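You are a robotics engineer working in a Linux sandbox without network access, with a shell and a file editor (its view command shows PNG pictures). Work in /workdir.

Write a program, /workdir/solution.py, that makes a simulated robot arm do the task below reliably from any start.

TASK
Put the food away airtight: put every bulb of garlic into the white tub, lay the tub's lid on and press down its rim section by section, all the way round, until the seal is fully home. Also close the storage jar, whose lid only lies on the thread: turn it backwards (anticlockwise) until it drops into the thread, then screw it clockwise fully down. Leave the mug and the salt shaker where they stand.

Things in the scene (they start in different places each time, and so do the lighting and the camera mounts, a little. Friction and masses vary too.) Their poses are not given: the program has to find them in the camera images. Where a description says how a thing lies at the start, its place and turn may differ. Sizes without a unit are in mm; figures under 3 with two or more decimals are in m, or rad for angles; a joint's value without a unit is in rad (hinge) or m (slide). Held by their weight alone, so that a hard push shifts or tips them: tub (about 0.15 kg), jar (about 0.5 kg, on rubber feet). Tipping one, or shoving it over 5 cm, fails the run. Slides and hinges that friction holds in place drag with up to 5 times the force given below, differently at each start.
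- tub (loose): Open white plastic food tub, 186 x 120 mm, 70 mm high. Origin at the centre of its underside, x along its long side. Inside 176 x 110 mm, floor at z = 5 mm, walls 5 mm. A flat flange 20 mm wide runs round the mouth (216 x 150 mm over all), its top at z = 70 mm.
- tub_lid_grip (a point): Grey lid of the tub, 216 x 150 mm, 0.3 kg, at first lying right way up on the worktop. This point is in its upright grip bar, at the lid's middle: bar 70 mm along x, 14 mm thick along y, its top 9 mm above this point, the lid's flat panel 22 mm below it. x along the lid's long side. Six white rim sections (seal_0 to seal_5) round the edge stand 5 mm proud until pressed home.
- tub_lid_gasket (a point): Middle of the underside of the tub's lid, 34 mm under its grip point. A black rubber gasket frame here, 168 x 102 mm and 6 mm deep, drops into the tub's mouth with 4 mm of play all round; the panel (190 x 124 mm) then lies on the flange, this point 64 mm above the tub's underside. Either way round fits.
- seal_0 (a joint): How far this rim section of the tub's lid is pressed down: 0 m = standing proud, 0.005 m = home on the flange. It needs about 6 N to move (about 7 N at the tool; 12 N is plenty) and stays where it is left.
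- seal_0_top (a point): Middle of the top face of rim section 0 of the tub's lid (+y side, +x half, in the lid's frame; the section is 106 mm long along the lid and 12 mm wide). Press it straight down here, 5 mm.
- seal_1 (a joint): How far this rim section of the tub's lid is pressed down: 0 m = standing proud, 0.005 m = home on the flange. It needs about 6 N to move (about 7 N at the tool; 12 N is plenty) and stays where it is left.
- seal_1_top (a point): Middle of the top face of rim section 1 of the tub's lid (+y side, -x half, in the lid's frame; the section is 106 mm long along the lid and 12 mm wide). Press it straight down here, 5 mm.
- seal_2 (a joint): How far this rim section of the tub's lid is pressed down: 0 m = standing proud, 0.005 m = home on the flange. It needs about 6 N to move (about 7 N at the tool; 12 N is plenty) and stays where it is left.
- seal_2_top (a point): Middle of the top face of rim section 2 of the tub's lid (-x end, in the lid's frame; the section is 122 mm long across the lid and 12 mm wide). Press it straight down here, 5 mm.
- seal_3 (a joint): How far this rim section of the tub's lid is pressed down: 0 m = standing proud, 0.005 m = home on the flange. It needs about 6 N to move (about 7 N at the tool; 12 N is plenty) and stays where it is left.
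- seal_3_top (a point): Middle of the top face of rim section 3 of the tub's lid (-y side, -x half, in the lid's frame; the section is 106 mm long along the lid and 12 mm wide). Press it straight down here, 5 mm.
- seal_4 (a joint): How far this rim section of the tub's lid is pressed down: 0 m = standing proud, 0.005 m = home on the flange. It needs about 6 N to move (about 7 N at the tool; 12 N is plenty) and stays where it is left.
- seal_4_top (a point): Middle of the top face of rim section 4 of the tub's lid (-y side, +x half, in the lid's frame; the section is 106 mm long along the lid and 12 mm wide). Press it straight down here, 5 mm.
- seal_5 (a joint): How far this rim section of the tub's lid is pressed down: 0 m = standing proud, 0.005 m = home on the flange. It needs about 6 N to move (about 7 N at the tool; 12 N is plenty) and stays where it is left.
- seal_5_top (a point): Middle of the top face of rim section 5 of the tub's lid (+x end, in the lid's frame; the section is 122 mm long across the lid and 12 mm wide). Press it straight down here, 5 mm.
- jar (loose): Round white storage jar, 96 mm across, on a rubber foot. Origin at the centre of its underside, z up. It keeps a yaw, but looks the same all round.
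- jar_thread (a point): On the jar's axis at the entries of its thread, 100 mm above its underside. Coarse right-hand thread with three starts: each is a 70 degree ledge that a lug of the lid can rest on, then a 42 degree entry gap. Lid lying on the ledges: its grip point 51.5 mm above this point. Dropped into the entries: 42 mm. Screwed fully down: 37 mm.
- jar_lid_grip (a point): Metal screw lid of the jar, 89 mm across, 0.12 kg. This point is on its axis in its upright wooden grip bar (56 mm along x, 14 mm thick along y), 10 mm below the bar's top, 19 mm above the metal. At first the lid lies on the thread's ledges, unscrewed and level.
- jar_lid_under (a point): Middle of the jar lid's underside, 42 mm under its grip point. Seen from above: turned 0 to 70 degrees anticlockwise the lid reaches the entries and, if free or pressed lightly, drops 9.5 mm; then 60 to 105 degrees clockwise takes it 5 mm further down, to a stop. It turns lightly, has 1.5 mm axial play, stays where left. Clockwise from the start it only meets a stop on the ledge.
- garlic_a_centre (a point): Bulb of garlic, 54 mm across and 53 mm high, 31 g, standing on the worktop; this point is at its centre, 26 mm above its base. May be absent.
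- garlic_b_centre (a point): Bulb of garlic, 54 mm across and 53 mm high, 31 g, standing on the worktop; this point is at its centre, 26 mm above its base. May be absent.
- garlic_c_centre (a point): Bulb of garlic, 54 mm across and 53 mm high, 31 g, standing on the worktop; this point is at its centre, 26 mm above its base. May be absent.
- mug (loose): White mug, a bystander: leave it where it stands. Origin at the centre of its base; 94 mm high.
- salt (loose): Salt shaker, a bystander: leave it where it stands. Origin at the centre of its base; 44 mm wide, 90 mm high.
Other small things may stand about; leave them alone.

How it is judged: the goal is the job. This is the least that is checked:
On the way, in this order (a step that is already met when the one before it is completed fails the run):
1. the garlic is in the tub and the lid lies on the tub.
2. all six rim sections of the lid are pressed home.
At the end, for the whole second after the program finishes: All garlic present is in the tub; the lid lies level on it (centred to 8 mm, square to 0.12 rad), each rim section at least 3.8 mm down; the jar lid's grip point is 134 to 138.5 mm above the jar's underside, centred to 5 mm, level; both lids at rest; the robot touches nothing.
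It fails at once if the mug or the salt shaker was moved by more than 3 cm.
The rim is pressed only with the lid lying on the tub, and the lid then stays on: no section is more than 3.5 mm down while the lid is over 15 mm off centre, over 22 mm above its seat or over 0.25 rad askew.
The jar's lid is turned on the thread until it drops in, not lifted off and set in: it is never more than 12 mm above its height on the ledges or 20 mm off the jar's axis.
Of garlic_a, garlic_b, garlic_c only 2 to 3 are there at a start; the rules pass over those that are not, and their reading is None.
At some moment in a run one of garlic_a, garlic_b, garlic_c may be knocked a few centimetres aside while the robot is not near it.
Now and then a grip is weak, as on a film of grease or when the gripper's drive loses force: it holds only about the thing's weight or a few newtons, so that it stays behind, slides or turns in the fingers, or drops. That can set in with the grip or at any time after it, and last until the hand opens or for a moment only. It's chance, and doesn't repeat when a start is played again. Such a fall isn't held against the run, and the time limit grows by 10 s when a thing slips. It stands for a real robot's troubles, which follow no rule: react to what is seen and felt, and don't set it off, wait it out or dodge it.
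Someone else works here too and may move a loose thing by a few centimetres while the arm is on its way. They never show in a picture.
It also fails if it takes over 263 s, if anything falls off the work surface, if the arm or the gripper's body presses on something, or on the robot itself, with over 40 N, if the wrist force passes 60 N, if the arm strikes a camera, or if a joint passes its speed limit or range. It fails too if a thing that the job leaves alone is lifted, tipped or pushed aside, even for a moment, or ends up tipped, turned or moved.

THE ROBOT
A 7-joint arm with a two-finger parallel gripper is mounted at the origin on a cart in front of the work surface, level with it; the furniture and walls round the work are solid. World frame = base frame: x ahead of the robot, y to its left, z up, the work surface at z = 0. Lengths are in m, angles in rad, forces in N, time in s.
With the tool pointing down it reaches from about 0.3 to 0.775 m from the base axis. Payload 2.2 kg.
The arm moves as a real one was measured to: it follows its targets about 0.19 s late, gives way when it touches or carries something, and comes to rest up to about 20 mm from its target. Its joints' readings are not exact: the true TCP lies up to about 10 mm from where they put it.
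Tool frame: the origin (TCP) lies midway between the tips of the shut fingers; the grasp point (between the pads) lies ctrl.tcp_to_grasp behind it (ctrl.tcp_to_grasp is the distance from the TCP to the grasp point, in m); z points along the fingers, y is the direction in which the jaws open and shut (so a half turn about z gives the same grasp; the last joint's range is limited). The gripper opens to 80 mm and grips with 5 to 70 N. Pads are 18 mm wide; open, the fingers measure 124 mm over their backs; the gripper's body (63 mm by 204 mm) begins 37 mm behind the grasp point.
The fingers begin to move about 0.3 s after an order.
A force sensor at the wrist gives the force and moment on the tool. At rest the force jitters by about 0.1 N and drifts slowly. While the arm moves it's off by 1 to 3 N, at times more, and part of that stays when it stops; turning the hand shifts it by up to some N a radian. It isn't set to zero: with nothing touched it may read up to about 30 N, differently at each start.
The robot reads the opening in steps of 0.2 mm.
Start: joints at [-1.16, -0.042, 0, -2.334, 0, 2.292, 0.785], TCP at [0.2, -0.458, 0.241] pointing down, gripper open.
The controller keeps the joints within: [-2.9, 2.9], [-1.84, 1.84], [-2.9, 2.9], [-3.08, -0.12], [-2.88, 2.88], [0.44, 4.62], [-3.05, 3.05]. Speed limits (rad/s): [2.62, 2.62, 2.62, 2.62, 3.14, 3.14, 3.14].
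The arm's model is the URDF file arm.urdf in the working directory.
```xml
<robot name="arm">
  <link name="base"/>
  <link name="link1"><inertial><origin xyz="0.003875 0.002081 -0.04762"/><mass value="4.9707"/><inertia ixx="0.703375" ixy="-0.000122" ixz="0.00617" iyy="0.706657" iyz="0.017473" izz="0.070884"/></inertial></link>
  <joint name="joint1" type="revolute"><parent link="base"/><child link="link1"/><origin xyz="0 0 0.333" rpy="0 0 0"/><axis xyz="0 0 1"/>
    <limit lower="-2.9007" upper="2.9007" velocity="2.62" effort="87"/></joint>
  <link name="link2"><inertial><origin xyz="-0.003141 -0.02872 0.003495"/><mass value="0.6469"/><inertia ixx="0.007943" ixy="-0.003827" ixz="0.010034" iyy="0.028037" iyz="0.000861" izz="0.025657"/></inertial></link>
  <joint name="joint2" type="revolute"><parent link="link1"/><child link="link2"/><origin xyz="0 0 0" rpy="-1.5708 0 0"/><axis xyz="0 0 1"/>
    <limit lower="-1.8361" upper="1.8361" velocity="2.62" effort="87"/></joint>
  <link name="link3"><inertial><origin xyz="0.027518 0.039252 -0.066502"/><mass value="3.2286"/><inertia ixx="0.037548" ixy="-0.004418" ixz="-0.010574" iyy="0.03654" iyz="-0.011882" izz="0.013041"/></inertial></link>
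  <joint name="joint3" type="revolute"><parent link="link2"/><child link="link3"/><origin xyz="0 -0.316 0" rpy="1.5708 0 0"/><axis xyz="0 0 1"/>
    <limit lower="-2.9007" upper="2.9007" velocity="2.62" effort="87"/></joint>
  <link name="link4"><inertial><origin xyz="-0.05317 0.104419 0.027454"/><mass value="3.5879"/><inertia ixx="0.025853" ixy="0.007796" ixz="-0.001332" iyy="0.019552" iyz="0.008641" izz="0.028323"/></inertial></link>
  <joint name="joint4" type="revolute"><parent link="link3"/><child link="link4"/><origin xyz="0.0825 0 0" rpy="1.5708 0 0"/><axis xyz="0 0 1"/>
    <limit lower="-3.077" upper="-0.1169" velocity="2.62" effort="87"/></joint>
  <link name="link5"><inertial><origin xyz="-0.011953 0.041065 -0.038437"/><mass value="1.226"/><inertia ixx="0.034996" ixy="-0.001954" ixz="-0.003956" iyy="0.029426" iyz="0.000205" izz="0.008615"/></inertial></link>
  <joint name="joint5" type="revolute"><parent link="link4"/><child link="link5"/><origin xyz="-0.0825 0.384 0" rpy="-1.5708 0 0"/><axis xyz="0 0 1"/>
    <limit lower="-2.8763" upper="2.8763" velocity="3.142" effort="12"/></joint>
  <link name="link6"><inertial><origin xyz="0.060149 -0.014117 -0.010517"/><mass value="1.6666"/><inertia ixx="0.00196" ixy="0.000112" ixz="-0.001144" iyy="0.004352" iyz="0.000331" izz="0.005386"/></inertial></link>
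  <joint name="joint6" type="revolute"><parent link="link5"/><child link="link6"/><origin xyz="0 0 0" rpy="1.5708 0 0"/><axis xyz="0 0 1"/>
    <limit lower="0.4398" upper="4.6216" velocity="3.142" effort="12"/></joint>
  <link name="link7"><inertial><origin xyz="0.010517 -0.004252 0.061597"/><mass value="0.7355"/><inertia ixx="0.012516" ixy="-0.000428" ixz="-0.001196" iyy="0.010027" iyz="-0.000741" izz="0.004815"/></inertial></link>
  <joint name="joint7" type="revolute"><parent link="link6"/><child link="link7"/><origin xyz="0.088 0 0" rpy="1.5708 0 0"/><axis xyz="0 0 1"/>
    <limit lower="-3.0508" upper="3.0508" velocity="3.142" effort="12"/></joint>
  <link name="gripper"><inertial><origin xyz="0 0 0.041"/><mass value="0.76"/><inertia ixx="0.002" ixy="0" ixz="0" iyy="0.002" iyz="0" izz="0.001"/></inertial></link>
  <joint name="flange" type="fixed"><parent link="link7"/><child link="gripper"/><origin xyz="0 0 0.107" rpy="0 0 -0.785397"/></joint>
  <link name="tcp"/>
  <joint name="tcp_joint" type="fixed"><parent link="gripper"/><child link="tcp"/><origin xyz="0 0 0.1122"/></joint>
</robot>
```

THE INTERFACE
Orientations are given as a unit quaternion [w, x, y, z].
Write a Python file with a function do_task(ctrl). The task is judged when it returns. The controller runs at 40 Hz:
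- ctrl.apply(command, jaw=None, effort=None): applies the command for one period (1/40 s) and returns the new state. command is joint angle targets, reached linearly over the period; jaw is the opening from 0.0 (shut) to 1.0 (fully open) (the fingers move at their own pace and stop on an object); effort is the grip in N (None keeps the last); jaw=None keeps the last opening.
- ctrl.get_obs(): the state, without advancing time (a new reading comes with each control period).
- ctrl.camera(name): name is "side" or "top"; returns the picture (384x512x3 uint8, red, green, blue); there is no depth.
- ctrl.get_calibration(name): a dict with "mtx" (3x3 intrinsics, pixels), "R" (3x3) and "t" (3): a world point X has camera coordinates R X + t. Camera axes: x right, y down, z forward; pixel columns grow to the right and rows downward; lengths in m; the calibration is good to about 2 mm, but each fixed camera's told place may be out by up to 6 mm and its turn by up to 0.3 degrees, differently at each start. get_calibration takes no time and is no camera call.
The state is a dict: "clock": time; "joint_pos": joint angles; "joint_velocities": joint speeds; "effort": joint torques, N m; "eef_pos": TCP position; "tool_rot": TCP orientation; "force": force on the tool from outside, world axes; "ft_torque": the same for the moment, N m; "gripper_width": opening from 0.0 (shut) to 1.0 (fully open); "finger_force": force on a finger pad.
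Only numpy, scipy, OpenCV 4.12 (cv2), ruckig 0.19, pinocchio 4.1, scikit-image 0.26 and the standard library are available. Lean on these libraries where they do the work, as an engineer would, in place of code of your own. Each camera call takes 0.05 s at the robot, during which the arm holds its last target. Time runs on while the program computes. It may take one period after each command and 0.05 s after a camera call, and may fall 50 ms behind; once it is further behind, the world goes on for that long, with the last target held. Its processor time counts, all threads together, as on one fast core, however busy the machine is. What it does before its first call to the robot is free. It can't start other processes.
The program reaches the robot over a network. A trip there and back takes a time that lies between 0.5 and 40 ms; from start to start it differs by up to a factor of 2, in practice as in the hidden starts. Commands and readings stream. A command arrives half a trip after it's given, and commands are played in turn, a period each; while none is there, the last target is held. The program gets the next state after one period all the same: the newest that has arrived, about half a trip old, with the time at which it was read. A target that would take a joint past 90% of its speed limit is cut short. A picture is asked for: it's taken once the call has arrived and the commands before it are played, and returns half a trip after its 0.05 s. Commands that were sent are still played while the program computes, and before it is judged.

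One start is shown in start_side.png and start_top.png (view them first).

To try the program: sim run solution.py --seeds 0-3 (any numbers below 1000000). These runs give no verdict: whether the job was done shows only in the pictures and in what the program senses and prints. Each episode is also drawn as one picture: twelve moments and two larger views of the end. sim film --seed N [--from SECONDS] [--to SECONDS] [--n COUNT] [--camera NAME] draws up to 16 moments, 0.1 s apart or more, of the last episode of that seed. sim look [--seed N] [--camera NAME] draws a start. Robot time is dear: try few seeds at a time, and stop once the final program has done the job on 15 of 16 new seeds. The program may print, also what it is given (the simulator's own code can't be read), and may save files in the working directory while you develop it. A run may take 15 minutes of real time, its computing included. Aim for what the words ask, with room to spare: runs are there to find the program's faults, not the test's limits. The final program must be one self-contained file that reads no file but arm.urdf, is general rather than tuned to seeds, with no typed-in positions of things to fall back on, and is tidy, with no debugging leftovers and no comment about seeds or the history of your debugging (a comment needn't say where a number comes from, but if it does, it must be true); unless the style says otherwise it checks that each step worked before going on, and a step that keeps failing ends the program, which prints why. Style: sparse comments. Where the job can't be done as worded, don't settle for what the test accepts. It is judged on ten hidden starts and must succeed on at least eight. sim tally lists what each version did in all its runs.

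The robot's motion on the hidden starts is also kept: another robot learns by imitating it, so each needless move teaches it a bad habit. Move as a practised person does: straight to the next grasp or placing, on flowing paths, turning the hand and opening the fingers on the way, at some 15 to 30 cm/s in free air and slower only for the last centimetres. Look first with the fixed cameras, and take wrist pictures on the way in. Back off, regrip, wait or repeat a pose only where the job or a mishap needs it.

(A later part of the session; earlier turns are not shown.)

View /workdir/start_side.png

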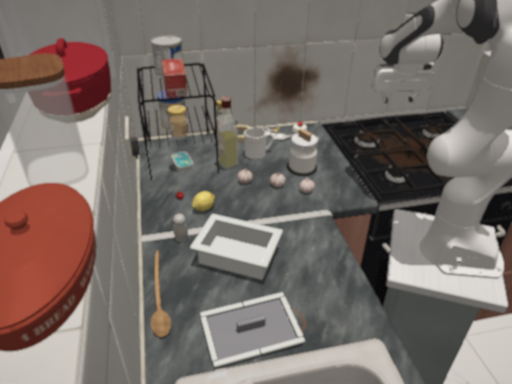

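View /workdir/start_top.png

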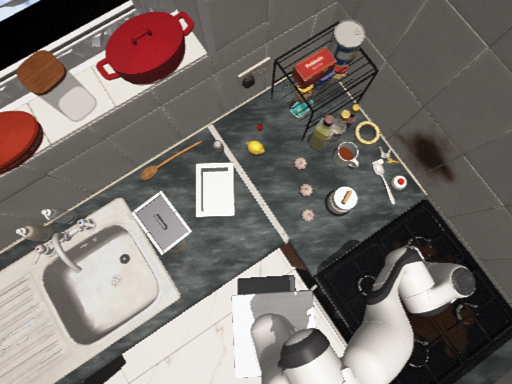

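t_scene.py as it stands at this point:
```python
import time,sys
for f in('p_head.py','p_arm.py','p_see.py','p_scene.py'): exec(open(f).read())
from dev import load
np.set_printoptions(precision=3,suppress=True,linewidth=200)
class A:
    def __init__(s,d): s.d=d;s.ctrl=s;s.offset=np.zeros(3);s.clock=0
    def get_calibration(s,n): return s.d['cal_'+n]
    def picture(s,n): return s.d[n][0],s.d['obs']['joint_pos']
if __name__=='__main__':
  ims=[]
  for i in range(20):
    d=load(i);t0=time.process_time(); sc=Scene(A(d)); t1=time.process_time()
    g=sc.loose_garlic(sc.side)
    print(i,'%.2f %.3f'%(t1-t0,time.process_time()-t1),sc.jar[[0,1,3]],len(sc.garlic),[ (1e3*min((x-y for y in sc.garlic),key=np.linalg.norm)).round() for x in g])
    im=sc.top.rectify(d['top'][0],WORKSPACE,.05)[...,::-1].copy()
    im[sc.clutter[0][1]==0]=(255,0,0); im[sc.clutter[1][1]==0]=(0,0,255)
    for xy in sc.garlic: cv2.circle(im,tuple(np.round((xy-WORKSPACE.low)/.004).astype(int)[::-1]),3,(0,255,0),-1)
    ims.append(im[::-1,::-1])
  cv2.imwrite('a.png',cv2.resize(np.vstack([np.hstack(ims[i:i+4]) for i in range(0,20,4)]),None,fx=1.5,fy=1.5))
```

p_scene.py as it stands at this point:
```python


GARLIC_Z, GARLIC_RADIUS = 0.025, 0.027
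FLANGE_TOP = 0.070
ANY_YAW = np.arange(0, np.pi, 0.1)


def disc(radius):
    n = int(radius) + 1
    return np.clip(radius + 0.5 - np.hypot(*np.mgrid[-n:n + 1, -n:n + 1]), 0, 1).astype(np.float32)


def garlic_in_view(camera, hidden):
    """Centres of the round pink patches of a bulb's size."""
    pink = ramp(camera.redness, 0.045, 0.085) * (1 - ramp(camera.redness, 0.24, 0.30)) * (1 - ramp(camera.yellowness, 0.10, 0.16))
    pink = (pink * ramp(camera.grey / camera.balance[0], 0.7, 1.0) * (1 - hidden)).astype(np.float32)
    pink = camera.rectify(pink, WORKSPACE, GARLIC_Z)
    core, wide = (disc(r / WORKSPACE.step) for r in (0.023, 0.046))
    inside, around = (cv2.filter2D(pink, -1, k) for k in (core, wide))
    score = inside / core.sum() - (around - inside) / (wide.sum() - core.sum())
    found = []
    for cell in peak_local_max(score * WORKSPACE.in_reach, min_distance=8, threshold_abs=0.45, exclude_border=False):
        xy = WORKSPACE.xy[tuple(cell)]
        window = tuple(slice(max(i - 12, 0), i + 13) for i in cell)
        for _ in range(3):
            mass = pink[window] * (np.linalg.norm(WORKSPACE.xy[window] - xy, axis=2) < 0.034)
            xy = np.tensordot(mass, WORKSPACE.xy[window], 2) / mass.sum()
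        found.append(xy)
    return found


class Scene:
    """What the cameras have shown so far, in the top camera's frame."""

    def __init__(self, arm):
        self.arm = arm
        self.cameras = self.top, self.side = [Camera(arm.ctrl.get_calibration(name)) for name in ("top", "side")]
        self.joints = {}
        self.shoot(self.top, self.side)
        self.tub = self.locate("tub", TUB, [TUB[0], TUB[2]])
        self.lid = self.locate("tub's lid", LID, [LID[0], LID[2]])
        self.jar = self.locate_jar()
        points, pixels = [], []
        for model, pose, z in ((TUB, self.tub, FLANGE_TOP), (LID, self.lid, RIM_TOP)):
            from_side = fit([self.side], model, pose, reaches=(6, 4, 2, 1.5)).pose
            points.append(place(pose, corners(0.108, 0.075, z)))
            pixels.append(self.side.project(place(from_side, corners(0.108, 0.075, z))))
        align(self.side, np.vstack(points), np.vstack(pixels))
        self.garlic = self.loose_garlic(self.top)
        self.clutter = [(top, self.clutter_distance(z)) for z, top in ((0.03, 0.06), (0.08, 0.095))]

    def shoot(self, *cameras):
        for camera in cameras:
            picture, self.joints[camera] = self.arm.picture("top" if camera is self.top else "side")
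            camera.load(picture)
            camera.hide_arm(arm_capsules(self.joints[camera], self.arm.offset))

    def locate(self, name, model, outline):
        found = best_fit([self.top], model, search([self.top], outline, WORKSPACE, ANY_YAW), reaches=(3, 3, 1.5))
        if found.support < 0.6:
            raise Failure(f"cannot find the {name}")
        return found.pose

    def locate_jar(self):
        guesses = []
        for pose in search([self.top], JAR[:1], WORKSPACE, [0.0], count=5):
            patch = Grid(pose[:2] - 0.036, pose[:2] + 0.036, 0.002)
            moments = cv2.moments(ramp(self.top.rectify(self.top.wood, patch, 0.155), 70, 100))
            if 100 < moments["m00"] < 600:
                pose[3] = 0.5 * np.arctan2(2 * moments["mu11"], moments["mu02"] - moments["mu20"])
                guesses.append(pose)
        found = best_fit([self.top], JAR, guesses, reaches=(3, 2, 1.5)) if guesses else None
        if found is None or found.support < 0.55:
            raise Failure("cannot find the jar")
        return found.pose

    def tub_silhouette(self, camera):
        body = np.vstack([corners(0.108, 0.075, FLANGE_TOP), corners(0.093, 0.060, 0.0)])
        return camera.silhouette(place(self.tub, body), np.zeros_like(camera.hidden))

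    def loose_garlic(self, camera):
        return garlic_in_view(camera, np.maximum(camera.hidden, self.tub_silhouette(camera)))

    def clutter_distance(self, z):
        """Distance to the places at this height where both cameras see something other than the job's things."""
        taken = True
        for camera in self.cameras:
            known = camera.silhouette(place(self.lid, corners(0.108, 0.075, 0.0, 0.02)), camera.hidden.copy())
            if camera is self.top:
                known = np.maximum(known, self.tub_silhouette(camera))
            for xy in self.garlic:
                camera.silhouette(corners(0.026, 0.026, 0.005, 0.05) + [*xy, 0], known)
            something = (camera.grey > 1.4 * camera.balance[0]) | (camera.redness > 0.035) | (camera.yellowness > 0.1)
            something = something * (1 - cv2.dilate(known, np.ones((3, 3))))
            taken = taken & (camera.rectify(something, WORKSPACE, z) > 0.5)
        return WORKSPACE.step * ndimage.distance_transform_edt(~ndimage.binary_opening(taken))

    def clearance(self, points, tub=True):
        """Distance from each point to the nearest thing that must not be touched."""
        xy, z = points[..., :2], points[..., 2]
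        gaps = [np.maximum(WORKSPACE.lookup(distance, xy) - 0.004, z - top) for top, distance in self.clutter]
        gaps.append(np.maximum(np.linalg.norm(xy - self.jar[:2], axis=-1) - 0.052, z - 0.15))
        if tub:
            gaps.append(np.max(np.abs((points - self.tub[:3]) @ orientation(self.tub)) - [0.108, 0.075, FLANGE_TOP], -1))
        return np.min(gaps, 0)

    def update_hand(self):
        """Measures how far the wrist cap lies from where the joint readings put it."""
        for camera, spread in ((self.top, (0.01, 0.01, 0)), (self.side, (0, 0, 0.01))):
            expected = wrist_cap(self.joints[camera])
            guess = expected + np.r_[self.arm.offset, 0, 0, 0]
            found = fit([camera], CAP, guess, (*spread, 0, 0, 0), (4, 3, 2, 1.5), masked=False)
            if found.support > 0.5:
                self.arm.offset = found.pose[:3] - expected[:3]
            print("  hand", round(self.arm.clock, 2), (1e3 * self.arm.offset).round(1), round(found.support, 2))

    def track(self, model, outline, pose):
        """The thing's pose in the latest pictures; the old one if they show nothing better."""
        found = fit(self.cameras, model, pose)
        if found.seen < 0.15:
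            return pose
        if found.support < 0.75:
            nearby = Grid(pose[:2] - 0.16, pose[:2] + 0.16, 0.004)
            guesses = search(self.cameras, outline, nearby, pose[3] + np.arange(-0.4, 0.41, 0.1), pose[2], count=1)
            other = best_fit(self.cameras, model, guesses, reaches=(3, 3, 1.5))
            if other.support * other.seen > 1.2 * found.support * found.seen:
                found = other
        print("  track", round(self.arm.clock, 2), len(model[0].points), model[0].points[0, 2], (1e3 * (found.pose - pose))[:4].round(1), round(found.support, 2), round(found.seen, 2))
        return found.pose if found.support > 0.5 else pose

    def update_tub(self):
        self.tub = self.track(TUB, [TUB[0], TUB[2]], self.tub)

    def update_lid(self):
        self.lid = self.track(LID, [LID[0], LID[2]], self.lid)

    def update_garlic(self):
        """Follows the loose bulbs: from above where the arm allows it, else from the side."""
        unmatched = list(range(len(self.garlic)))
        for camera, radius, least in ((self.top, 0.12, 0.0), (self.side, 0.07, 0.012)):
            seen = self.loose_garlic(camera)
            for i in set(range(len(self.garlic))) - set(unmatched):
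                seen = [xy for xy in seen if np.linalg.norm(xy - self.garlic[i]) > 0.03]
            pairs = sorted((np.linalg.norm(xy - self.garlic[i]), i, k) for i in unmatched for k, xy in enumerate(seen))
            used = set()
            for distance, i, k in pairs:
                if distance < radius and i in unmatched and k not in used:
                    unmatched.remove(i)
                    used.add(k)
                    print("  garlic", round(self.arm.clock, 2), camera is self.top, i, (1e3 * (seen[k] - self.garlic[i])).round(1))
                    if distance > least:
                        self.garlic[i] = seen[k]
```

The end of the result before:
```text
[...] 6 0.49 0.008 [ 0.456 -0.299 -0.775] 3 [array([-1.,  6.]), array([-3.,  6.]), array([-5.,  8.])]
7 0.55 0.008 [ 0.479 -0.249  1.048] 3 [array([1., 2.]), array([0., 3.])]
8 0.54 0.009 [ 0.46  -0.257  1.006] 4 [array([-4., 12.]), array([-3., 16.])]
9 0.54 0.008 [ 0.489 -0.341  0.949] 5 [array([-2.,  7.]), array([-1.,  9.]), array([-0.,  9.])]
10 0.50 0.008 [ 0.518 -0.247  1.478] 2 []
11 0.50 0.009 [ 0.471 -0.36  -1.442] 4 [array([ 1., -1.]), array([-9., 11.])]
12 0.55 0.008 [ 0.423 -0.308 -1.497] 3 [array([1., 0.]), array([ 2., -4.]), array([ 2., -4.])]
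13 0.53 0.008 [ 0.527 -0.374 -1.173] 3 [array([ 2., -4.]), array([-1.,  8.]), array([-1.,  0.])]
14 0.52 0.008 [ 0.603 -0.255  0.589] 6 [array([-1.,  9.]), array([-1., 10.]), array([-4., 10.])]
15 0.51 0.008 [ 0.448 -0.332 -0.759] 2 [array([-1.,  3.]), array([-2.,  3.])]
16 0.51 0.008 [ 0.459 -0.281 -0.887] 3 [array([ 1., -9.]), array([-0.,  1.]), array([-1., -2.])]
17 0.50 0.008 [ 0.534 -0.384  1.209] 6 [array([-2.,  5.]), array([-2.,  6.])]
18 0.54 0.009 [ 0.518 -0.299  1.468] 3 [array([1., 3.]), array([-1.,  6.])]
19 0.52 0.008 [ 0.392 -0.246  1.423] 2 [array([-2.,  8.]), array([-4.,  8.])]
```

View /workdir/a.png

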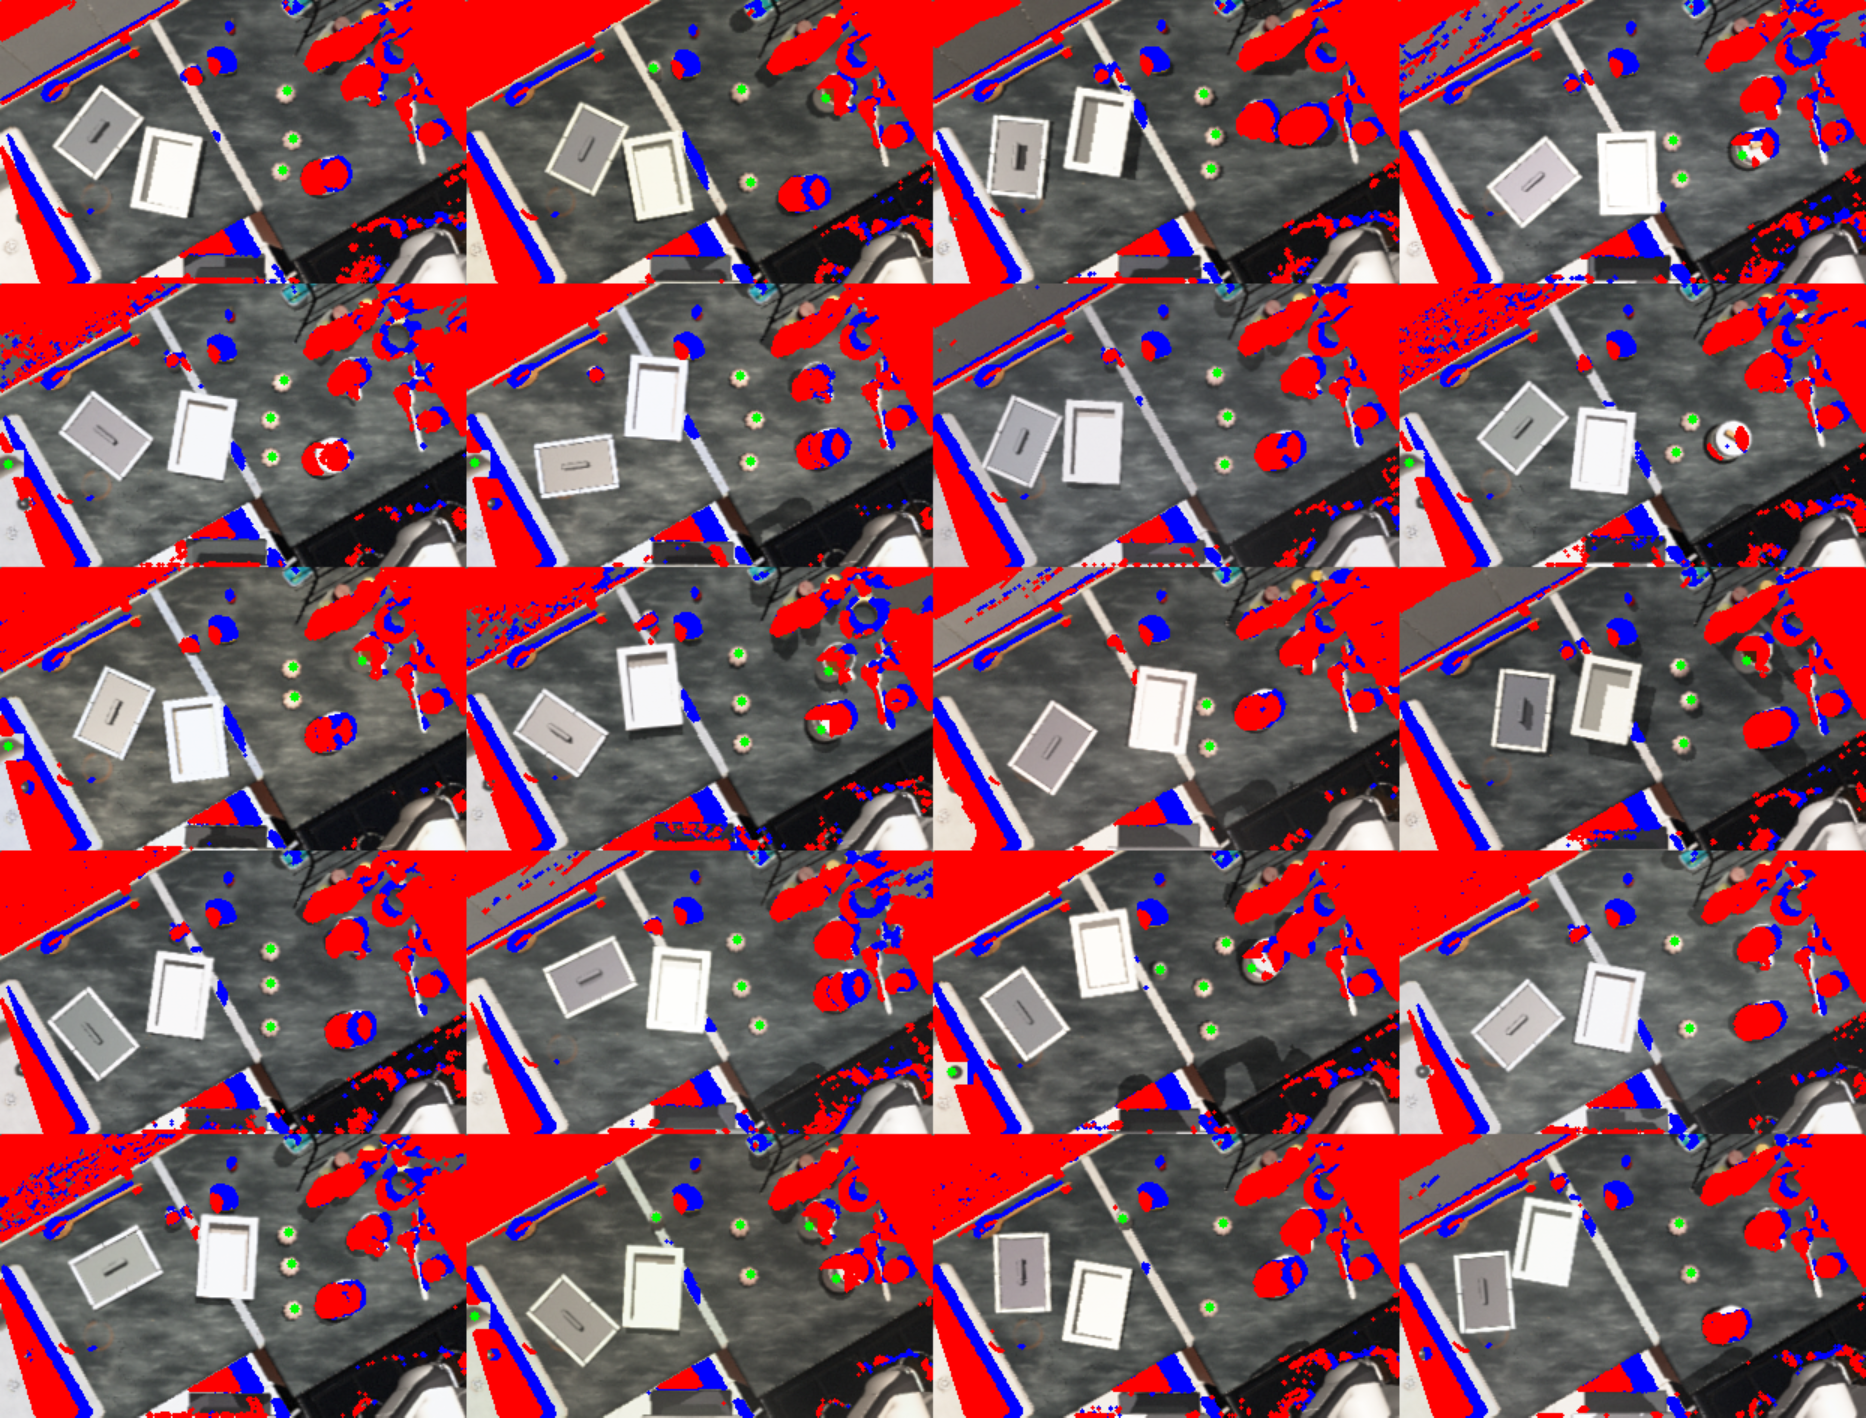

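```bash
cd /workdir; cat > t_g.py <<'E'
from t_scene import *
rows=[]
for i in range(20):
    d=load(i); sc=Scene(A(d))
    for n,cam in(('top',sc.top),('side',sc.side)):
      for xy in sc.garlic:
        g=Grid(xy-.014,xy+.014,.002); v=[np.median(cam.rectify(c,g,.025)) for c in(cam.redness,cam.yellowness,cam.grey/cam.balance[0])]
        true=-.17<xy[1]<-.05
        if np.median(cam.rectify(sc.tub_silhouette(cam),g,.025))<.5: rows.append((n,true,i,*np.round(v,3),round(v[0]-v[1],3)))
for n in('top','side'):
  for t in(True,False):
    r=np.array([x[3:] for x in rows if x[0]==n and x[1]==t]); print(n,t,len(r),r.min(0),np.median(r,0),r.max(0))
for x in rows:
    if x[0]=='top' and not x[1]: print(x[2],np.array(x[3:]))
E
OMP_NUM_THREADS=1 python t_g.py
```

```text
top True 51 [0.105 0.043 1.948 0.05 ] [0.145 0.055 2.171 0.094] [0.183 0.067 2.407 0.127]
top False 19 [0.071 0.009 0.911 0.03 ] [0.081 0.041 1.22  0.04 ] [0.119 0.051 1.902 0.111]
side True 49 [0.052 0.007 1.794 0.04 ] [0.088 0.026 1.96  0.063] [0.11  0.039 2.265 0.086]
side False 19 [0. 0. 0. 0.] [0.044 0.012 1.243 0.024] [0.072 0.034 1.74  0.066]
1 [0.077 0.042 1.585 0.035]
1 [0.08  0.033 1.306 0.047]
3 [0.081 0.051 1.269 0.031]
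4 [0.085 0.049 0.945 0.036]
5 [0.089 0.047 0.911 0.042]
7 [0.084 0.045 1.013 0.039]
8 [0.089 0.04  1.058 0.048]
8 [0.098 0.051 0.986 0.048]
9 [0.093 0.051 1.239 0.042]
9 [0.078 0.038 1.045 0.04 ]
11 [0.076 0.029 1.303 0.047]
14 [0.082 0.051 0.911 0.032]
14 [0.071 0.041 1.902 0.03 ]
14 [0.079 0.045 1.412 0.034]
17 [0.119 0.009 1.22  0.111]
17 [0.086 0.03  1.108 0.056]
17 [0.076 0.033 1.145 0.043]
17 [0.077 0.038 1.643 0.039]
18 [0.078 0.041 1.436 0.037]
```

```bash
cd /workdir; cat > t_g2.py <<'E'
from t_scene import *
rows=[]
for i in range(20):
    d=load(i); sc=Scene(A(d))
    for xy in sc.garlic:
        true=-.17<xy[1]<-.05
        r=[]
        for rad in(.023,.0245,.026):
            f=fit([sc.top],[Edge(*circle(rad,.022))],np.r_[xy,0,0,0,0],(.005,.005,0,0,0,0),(2,1.5)); r+=[f.support]
        rows.append((true,*r,*(f.pose[:2]-xy)*1e3))
rows=np.array(rows)
for t in(1,0):
    r=rows[rows[:,0]==t,1:]; print(t,r.min(0),np.median(r,0),r.max(0))
E
OMP_NUM_THREADS=1 python t_g2.py
```

```text
1 [ 0.9    0.9    0.475 -2.52  -1.947] [ 1.     1.     0.725 -0.101  0.68 ] [1.    1.    0.95  1.796 2.416]
0 [ 0.     0.     0.    -2.279 -4.585] [ 0.325  0.355  0.325  0.49  -0.055] [0.744 0.635 0.5   2.97  5.22 ]
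```

```bash
cd /workdir; python - <<'E'
s=open('p_scene.py').read()
s=s.replace("GARLIC_Z, GARLIC_RADIUS = 0.025, 0.027","GARLIC_Z, GARLIC_RADIUS = 0.023, 0.027\nGARLIC = [Edge(*circle(0.0235, GARLIC_Z))]")
s=s.replace("def garlic_in_view(camera, hidden):","def garlic_in_view(camera, hidden, redness):").replace("ramp(camera.redness, 0.045, 0.085)","ramp(camera.redness, redness - 0.018, redness + 0.018)")
s=s.replace("""        return garlic_in_view(camera, np.maximum(camera.hidden, self.tub_silhouette(camera)))
""","""        hidden = np.maximum(camera.hidden, self.tub_silhouette(camera))
        if camera is self.side:
            return garlic_in_view(camera, hidden, 0.06)
        fits = [fit([camera], GARLIC, np.r_[xy, 0, 0, 0, 0], (0.005, 0.005, 0, 0, 0, 0), (2, 1.5))
                for xy in garlic_in_view(camera, hidden, 0.09)]
        return [f.pose[:2] for f in fits if f.support > 0.55]
""")
open('p_scene.py','w').write(s)
E
cat > p_task.py <<'E'


TRAVEL_Z = 0.14
JAR_METAL, JAR_BAR_TOP = 0.1325, 0.1615
PANEL_TOP, LID_SEAT = 0.012, 0.064
SEALS = np.array([[0.053, 0.069], [-0.053, 0.069], [-0.102, 0], [-0.053, -0.069], [0.053, -0.069], [0.102, 0]])
WRIST_LIMIT = 2.95


class Job:
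    def __init__(self, ctrl):
        self.arm = Arm(ctrl)
        self.scene = Scene(self.arm)
        self.grasp_depth = ctrl.tcp_to_grasp

    def wrist_angle(self, xy, yaw):
        return np.arctan2(xy[1], xy[0]) - yaw + np.pi / 4

    def nearest_yaw(self, xy, yaw, start=None):
        start = self.arm.plane.goal[2] if start is None else start
        options = start + wrap(yaw - start) + np.pi * np.array([0, -1, 1])
        options = [y for y in options if abs(self.wrist_angle(xy, y)) < WRIST_LIMIT - 0.2]
        return min(options, key=lambda y: abs(y - start))

    def rise(self, z, ok=lambda: True):
        """Starts upwards and returns when the sideways move may blend in."""
        arm = self.arm
        arm.aim_height(z)
        arm.run(lambda: arm.height.time_left < 0.42 or not ok())

    def approach(self, target, update, hover_z, ok=lambda: True):
        """Travels to above target() = (xy, yaw, tilt), looking on the way in and following any change."""
        arm, scene = self.arm, self.scene
        arm.aim_plane(*target())
        if arm.plane.time_left > 1.0:
            arm.run(lambda: arm.plane.time_left < 0.85 or not ok())
            scene.shoot(*scene.cameras)
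            update()
            arm.aim_plane(*target())
        arm.run(lambda: arm.plane.time_left < 0.45 or not ok())
        arm.aim_height(hover_z, 0.15)
        for _ in range(4):
            arm.run(lambda: arm.plane.time_left < 0.05 or not ok())
            if not ok():
                return
            scene.shoot(scene.side, scene.top)
            scene.update_hand()
            arm.step()
            update()
            arm.aim_plane(*target())
            if np.linalg.norm(arm.plane.goal[:2] - arm.plane.pos[:2]) < 0.012:
                return

    def lower(self, z, speed=0.12, force=8.0, grip=None):
        """Goes down to z, shutting the jaws on arrival if a grip is given; False if something is in the way."""
        arm = self.arm
        arm.tare()
        arm.aim_height(z, speed)
        blocked = lambda: arm.wrench[2] > force
        arm.run(lambda: blocked() or arm.height.time_left < 0.15)
        if grip and not blocked():
            arm.set_jaws(0.0, grip)
        arm.run(lambda: blocked() or arm.height.time_left == 0 and arm.position[2] < z + 0.002, 0.6)
        if blocked():
            arm.height.hold([arm.position[2]])
        return not blocked()

    def wait_for_grip(self):
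        arm, widths = self.arm, deque(maxlen=4)

        def settled():
            widths.append(arm.width)
            return len(widths) == 4 and np.ptp(widths) < 0.0005 and (arm.obs["finger_force"] > 1 or arm.width < 0.002)

        arm.run(settled, 1.5)

    def release(self, width):
        arm = self.arm
        start = arm.width
        arm.set_jaws(width)
        arm.run(lambda: arm.width > min(start + 0.004, width - 0.001), 1.0)

    def close_jar(self):
        arm, scene = self.arm, self.scene

        def target():
            xy = scene.jar[:2]
            yaw = scene.jar[3] + np.pi * np.round((self.wrist_angle(xy, scene.jar[3]) + 0.2) / np.pi)
            return xy, yaw

        def update():
            scene.jar = scene.track(JAR, JAR[:1], scene.jar)

        arm.set_jaws(0.05)
        self.approach(target, update, JAR_BAR_TOP + 0.03)
        print("jar lower", self.lower(JAR_METAL + 0.008, grip=30), arm.clock)
        self.wait_for_grip()
        scene.shoot(*scene.cameras)
        scene.update_hand()
        arm.push = 3.5
        arm.pause(0.5)
        arm.zero[5] += arm.wrench[5]
        z0, y0 = arm.position[2], arm.yaw
        print("jar ccw", arm.clock, z0, arm.width)
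        arm.aim_plane(arm.plane.goal[:2], y0 + 1.7, turn=0.6)
        arm.run(lambda: arm.position[2] < z0 - 0.006 or abs(arm.wrench[5]) > 0.25 or arm.plane.time_left == 0)
        arm.aim_plane(arm.plane.goal[:2], arm.yaw)
        arm.pause(0.6)
        print("jar cw", arm.clock, arm.position[2] - z0, arm.yaw - y0)
        arm.aim_plane(arm.plane.goal[:2], max(arm.yaw - 2.2, arm.yaw - (WRIST_LIMIT - arm.obs["joint_pos"][6])), turn=0.8)
        arm.run(lambda: abs(arm.wrench[5]) > 0.3 or arm.plane.time_left == 0)
        arm.plane.hold([*arm.plane.pos[:2], arm.yaw, 0, 0])
        print("jar end", arm.clock, arm.position[2] - z0, arm.yaw - y0)
        arm.aim_height(arm.position[2])
        self.release(0.08)
        self.rise(JAR_BAR_TOP + 0.025)

    def plan_garlic_grasp(self, index):
        """The hand's yaw and tilt that keep it clear of the neighbours with the least turning, and their merit."""
        scene, xy = self.scene, self.scene.garlic[index]
        body = [[x, y, -0.037] for x in (-0.026, 0.026) for y in np.linspace(-0.102, 0.102, 11)]
        body += [[x, y, -0.06] for x in (-0.032, 0.032) for y in np.linspace(-0.102, 0.102, 11)]
        fingers = [[x, s * y, z] for x in (-0.01, 0.01) for s in (-1, 1) for y, z in ((0.04, 0.005), (0.05, 0.005), (0.06, -0.025))]
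        options = [(self.nearest_yaw(xy, yaw), lean) for yaw in np.arange(0, np.pi, np.pi / 24) for lean in (0.0, -0.35, 0.35)]
        options = [(yaw, lean * rot_z(yaw)[:2, 1]) for yaw, lean in options]
        points = np.array([np.array(body + fingers) @ tool_rotation(*option).T for option in options]) + [*xy, 0.027]
        gaps = scene.clearance(points)
        for i, other in enumerate(scene.garlic):
            if i != index:
                gaps = np.minimum(gaps, np.linalg.norm(points - [*other, GARLIC_Z], axis=-1) - GARLIC_RADIUS + 0.006)
        turning = np.array([abs(yaw - self.arm.plane.pos[2]) + abs(wrap(yaw - scene.tub[3])) + 6 * np.linalg.norm(tilt)
                            for yaw, tilt in options])
        merit = np.minimum(gaps.min(1), 0.014) - 0.002 * turning
        return *options[merit.argmax()], merit.max()

    def pick_garlic(self, index):
        arm, scene = self.arm, self.scene
        plan = {}

        def target():
            if not plan or np.linalg.norm(plan["xy"] - scene.garlic[index]) > 0.005 or np.linalg.norm(plan["tub"] - scene.tub[:2]) > 0.005:
                plan.update(xy=scene.garlic[index], tub=scene.tub[:2], grasp=self.plan_garlic_grasp(index))
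                print("  grasp", plan)
            yaw, tilt, _ = plan["grasp"]
            return scene.garlic[index] + self.grasp_depth * tool_rotation(yaw, tilt)[:2, 2], yaw, tilt

        def update():
            scene.update_tub()
            scene.update_garlic()

        arm.set_jaws(JAW_SPAN)
        self.approach(target, update, 0.085)
        if not self.lower(0.027 - self.grasp_depth, 0.15, grip=25):
            return False
        self.wait_for_grip()
        print("garlic width", arm.clock, arm.width)
        return self.holds_garlic()

    def holds_garlic(self):
        return 0.036 < self.arm.width < 0.064

    def drop_garlic(self, slot):
        arm, scene = self.arm, self.scene

        def target():
            xy = place(scene.tub, [slot, 0, 0])[:2]
            return xy, self.nearest_yaw(xy, scene.tub[3])

        self.rise(TRAVEL_Z - 0.01, self.holds_garlic)
        self.approach(target, scene.update_tub, 0.11, self.holds_garlic)
        if not self.holds_garlic():
            return False
        body = [[x, y, 0] for x in (-0.03, 0, 0.03) for y in np.linspace(-0.102, 0.102, 21)]
        body = np.array(body) @ rot_z(arm.plane.goal[2]).T + [*arm.plane.goal[:2], 0.08]
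        z = 0.044 if scene.clearance(body, tub=False).min() > 0.008 else 0.064
        print("drop", arm.clock, z, self.lower(z - self.grasp_depth, 0.15, 6.0))
        self.release(arm.width + 0.009)
        return True

    def stow_garlic(self):
        arm, scene = self.arm, self.scene
        slots = [-0.055, 0.055, 0.0] if len(scene.garlic) > 2 else [-0.04, 0.04]
        while scene.garlic:
            index = max(range(len(scene.garlic)),
                        key=lambda i: self.plan_garlic_grasp(i)[2] - 0.02 * np.linalg.norm(scene.garlic[i] - arm.position[:2]))
            if not self.pick_garlic(index):
                raise Failure("pick")
            xy = scene.garlic.pop(index)
            slot = min(slots, key=lambda s: np.linalg.norm(place(scene.tub, [s, 0, 0])[:2] - xy) + (s == 0))
            if not self.drop_garlic(slot):
                raise Failure("drop")
            slots.remove(slot)
            self.rise(TRAVEL_Z - 0.025)

    def lay_lid(self):
        arm, scene = self.arm, self.scene

        def update():
            scene.update_lid()
            scene.update_tub()

        def target():
            return scene.lid[:2], self.nearest_yaw(scene.lid[:2], scene.lid[3])

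        arm.set_jaws(0.06)
        self.approach(target, update, 0.085)
        print("lid lower", self.lower(PANEL_TOP + 0.008, grip=60))
        self.wait_for_grip()
        scene.shoot(*scene.cameras)
        scene.update_hand()
        update()
        depth = arm.position[2]
        print("lid grip", arm.clock, arm.width, arm.position, scene.lid)
        arm.load = 3.0
        self.rise(depth + 0.115)
        held = np.zeros(3)

        def target():
            xy = scene.tub[:2] - held[:2]
            return xy, self.nearest_yaw(xy, scene.tub[3] - held[2])

        def update():
            guess = np.r_[arm.position - [0, 0, depth], arm.yaw, 0, 0]
            f = fit(scene.cameras, LID, guess, (0.01, 0.01, 0.002, 0.1, 0.02, 0.02), (3, 2, 1.5))
            print("  held", arm.clock, (1e3 * (f.pose - guess)).round(1), f.support, f.seen)
            for camera in scene.cameras:
                camera.silhouette(place(f.pose, corners(0.112, 0.079, 0.003, RIM_TOP + 0.003)), camera.hidden)
            scene.update_tub()

        self.approach(target, update, depth + LID_SEAT + 0.025)
        arm.pause(0.4)
        scene.shoot(*scene.cameras)
        scene.update_hand()
        update()
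        arm.aim_plane(*target())
        arm.pause(0.3)
        print("lid seat", self.lower(depth + LID_SEAT - 0.008, 0.03, 4.0), arm.clock, arm.position[2] - depth)
        arm.load = 0.0
        self.release(0.04)
        print("lid seat", arm.clock, arm.position[2] - depth, arm.position[:2] - scene.tub[:2])
        self.rise(LID_SEAT + 0.06)
        arm.set_jaws(0.0, 40)
        scene.lid = scene.tub + [0, 0, LID_SEAT, 0, 0, 0]

    def press_seals(self):
        arm, scene = self.arm, self.scene
        scene.shoot(*scene.cameras)
        scene.update_lid()
        top = LID_SEAT + RIM_TOP
        for i, point in enumerate(SEALS):
            xy = place(scene.lid, [*point, 0])[:2]
            arm.aim_plane(xy, arm.plane.goal[2])
            arm.run(lambda: arm.plane.time_left < 0.3)
            arm.aim_height(top + 0.012)
            arm.run(lambda: arm.plane.time_left == 0)
            scene.shoot(*scene.cameras)
            scene.update_hand()
            scene.update_lid()
            arm.run(lambda: arm.width < 0.002, 1)
            arm.pause(0.2)
            self.lower(top - 0.012, 0.02, 2.5)
            z0 = arm.position[2]
            arm.push = 3.0
            while arm.push < 32 and not (arm.position[2] < z0 - 0.004 and arm.push > 13):
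                arm.push += 12 * DT
                arm.step()
            arm.pause(0.3)
            print("seal", i, arm.clock, z0, arm.position[2], arm.push)
            self.rise(top + 0.02)
        self.rise(0.2)
        arm.pause(0.6)
        scene.shoot(*scene.cameras)


def do_task(ctrl):
    try:
        job = Job(ctrl)
        job.close_jar()
        job.stow_garlic()
        job.lay_lid()
        job.press_seals()
    except Failure as failure:
        print("Stopped:", failure)
E
cat > wrap.py <<'E'


_inner = do_task
def do_task(ctrl):
    import pickle, traceback, time
    class Rec:
        def __init__(s): s.log=[]; s.pics=[]; s.tcp_to_grasp=ctrl.tcp_to_grasp; s.arm=None; s.t=time.process_time()
        def get_obs(s): return ctrl.get_obs()
        def get_calibration(s,n): return ctrl.get_calibration(n)
        def camera(s,n):
            o=ctrl.get_obs(); im=ctrl.camera(n); s.pics.append((n,o,ctrl.get_obs(),im,s.arm.offset.copy())); return im
        def apply(s,c,jaw=None,effort=None):
            dt=time.process_time()-s.t
            o=ctrl.apply(c,jaw=jaw,effort=effort); a=s.arm; s.t=time.process_time()
            s.log.append(dict(o,cmd=c,jaw=jaw,ref=np.r_[a.plane.pos[:2],a.height.pos,a.plane.pos[2:]],off=a.eased_offset.copy(),push=a.push,zero=a.zero.copy(),cpu=dt,integ=a.integral.copy())); return o
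    r=Rec(); init=Arm.__init__
    def hook(s,c): r.arm=s; init(s,c)
    Arm.__init__=hook
    try: _inner(r)
    except Exception: print(traceback.format_exc())
    cal={n:ctrl.get_calibration(n) for n in('top','side')}; k='%08d'%(abs(cal['top']['t'][0])*1e8)
    pickle.dump(dict(log=r.log,pics=r.pics,cal=cal),open(f'logs/t{k}.pkl','wb')); print('LOGKEY',k)
E
cat > go.sh <<'E'
#!/bin/bash
cd /workdir; cat p_head.py p_arm.py p_see.py p_scene.py p_task.py > solution.py; cat solution.py wrap.py > dev_run.py
sim run dev_run.py --seeds $1 > run.log 2>&1; cat run.log
python - <<'P'
import re,os
t=open('/workdir/run.log').read()
for s,k in re.findall(r'seed (\d+): .*?LOGKEY (\d+)',t,re.S): os.rename(f'/workdir/logs/t{k}.pkl',f'/workdir/logs/r{s}.pkl')
P
E
chmod +x go.sh; OMP_NUM_THREADS=1 python t_scene.py | cut -c1-45; ./go.sh 0
```

```text
0 0.56 0.009 [ 0.432 -0.243  0.099] 3 [array(
1 0.58 0.010 [ 0.386 -0.275 -1.551] 2 [array(
2 0.58 0.009 [ 0.565 -0.365  0.848] 3 [array(
3 0.54 0.008 [ 0.506 -0.315 -1.278] 2 [array(
4 0.52 0.009 [ 0.438 -0.248  1.305] 3 [array(
5 0.51 0.008 [ 0.46  -0.324  1.261] 3 [array(
6 0.51 0.008 [ 0.456 -0.299 -0.775] 3 [array(
7 0.57 0.009 [ 0.479 -0.249  1.048] 2 [array(
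8 0.52 0.009 [ 0.46  -0.257  1.006] 2 [array(
9 0.55 0.008 [ 0.489 -0.341  0.949] 3 [array(
10 0.49 0.009 [ 0.518 -0.247  1.478] 2 [array
11 0.57 0.008 [ 0.471 -0.36  -1.442] 3 [array
12 0.54 0.010 [ 0.423 -0.308 -1.497] 3 [array
13 0.56 0.009 [ 0.527 -0.374 -1.173] 3 [array
14 0.56 0.010 [ 0.603 -0.255  0.589] 3 [array
15 0.56 0.009 [ 0.448 -0.332 -0.759] 2 [array
16 0.57 0.009 [ 0.459 -0.281 -0.887] 3 [array
17 0.51 0.009 [ 0.534 -0.384  1.209] 2 [array
18 0.57 0.009 [ 0.518 -0.299  1.468] 2 [array
19 0.53 0.009 [ 0.392 -0.246  1.423] 2 [array
seed 0: ran (20.27 s, 0.69 s of it while the program computed)
  peaks (forces smoothed over 0.04 s; joint_speed as a share of its limit): {'wrist_N': 19.88, 'joint_speed': 0.34}
  printed:
      track 1.72 40 0.1325 [  0.2  -0.2   0.  -22. ] 0.61 1.0
      hand 2.54 [1.1 0.1 0. ] 0.92
      hand 2.54 [1.1 0.1 3.9] 0.82
      track 2.57 40 0.1325 [  2.3   2.1   0.  231.2] 0.59 0.49
    jar lower True 3.3917
      hand 4.28 [0.4 1.5 3.9] 1.0
      hand 4.28 [0.4 1.5 3.1] 0.88
    jar ccw 4.7833 0.14130828535658982 0.013937888198757763
    jar cw 6.1583 -0.009963151174040952 0.3549151914310217
    jar end 9.2583 -0.014787797819781151 -1.8369378531485483
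      grasp {'xy': array([ 0.4487317 , -0.13087871]), 'tub': array([0.44224057, 0.17558976]), 'grasp': (np.float64(-1.7016960206944711), array([ 0., -0.]), np.float64(0.010641840148375869))}
      hand 11.13 [0.9 0.4 3.1] 0.98
      hand 11.13 [0.9 0.4 5.1] 0.79
      track 11.16 90 0.07 [-0.   0.7  0.   1.2] 0.95 1.0
      garlic 11.16 True 2 [0.  0.1]
      garlic 11.16 False 1 [-0.3  4.7]
      garlic 11.16 False 0 [-0.7  4.8]
    garlic width 12.6333 0.051663105590062104
      track 14.15 90 0.07 [ 0.2  0.9  0.  -3.4] 0.86 0.94
      hand 14.97 [ 2.1 -1.9  5.1] 1.0
      hand 14.97 [ 2.1 -1.9  1.4] 0.52
      track 15.0 90 0.07 [-0.9 -1.1  0.   2.1] 0.65 0.39
    drop 15.0 0.044 True
      grasp {'xy': array([ 0.66125348, -0.14404934]), 'tub': array([0.44147492, 0.17609095]), 'grasp': (np.float64(-0.26179938779915), array([0., 0.]), np.float64(0.013738932256845103))}
      track 17.84 90 0.07 [  65.7   44.3    0.  -415. ] 0.14 0.91
      garlic 17.84 True 0 [ 0. -0.]
      garlic 17.84 True 1 [-0.  0.]
      hand 18.67 [ 0.5 -0.7  1.4] 0.91
      hand 18.67 [ 0.5 -0.7 -1.5] 0.89
      track 18.69 90 0.07 [ 41.1 -85.6   0.  311.2] 0.13 1.0
      garlic 18.69 False 0 [-15.3  14.3]
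    Stopped: pick
    LOGKEY 05157426
seed 0 drawn, picture: /workdir/pics/film_22_0.png
1 run
```

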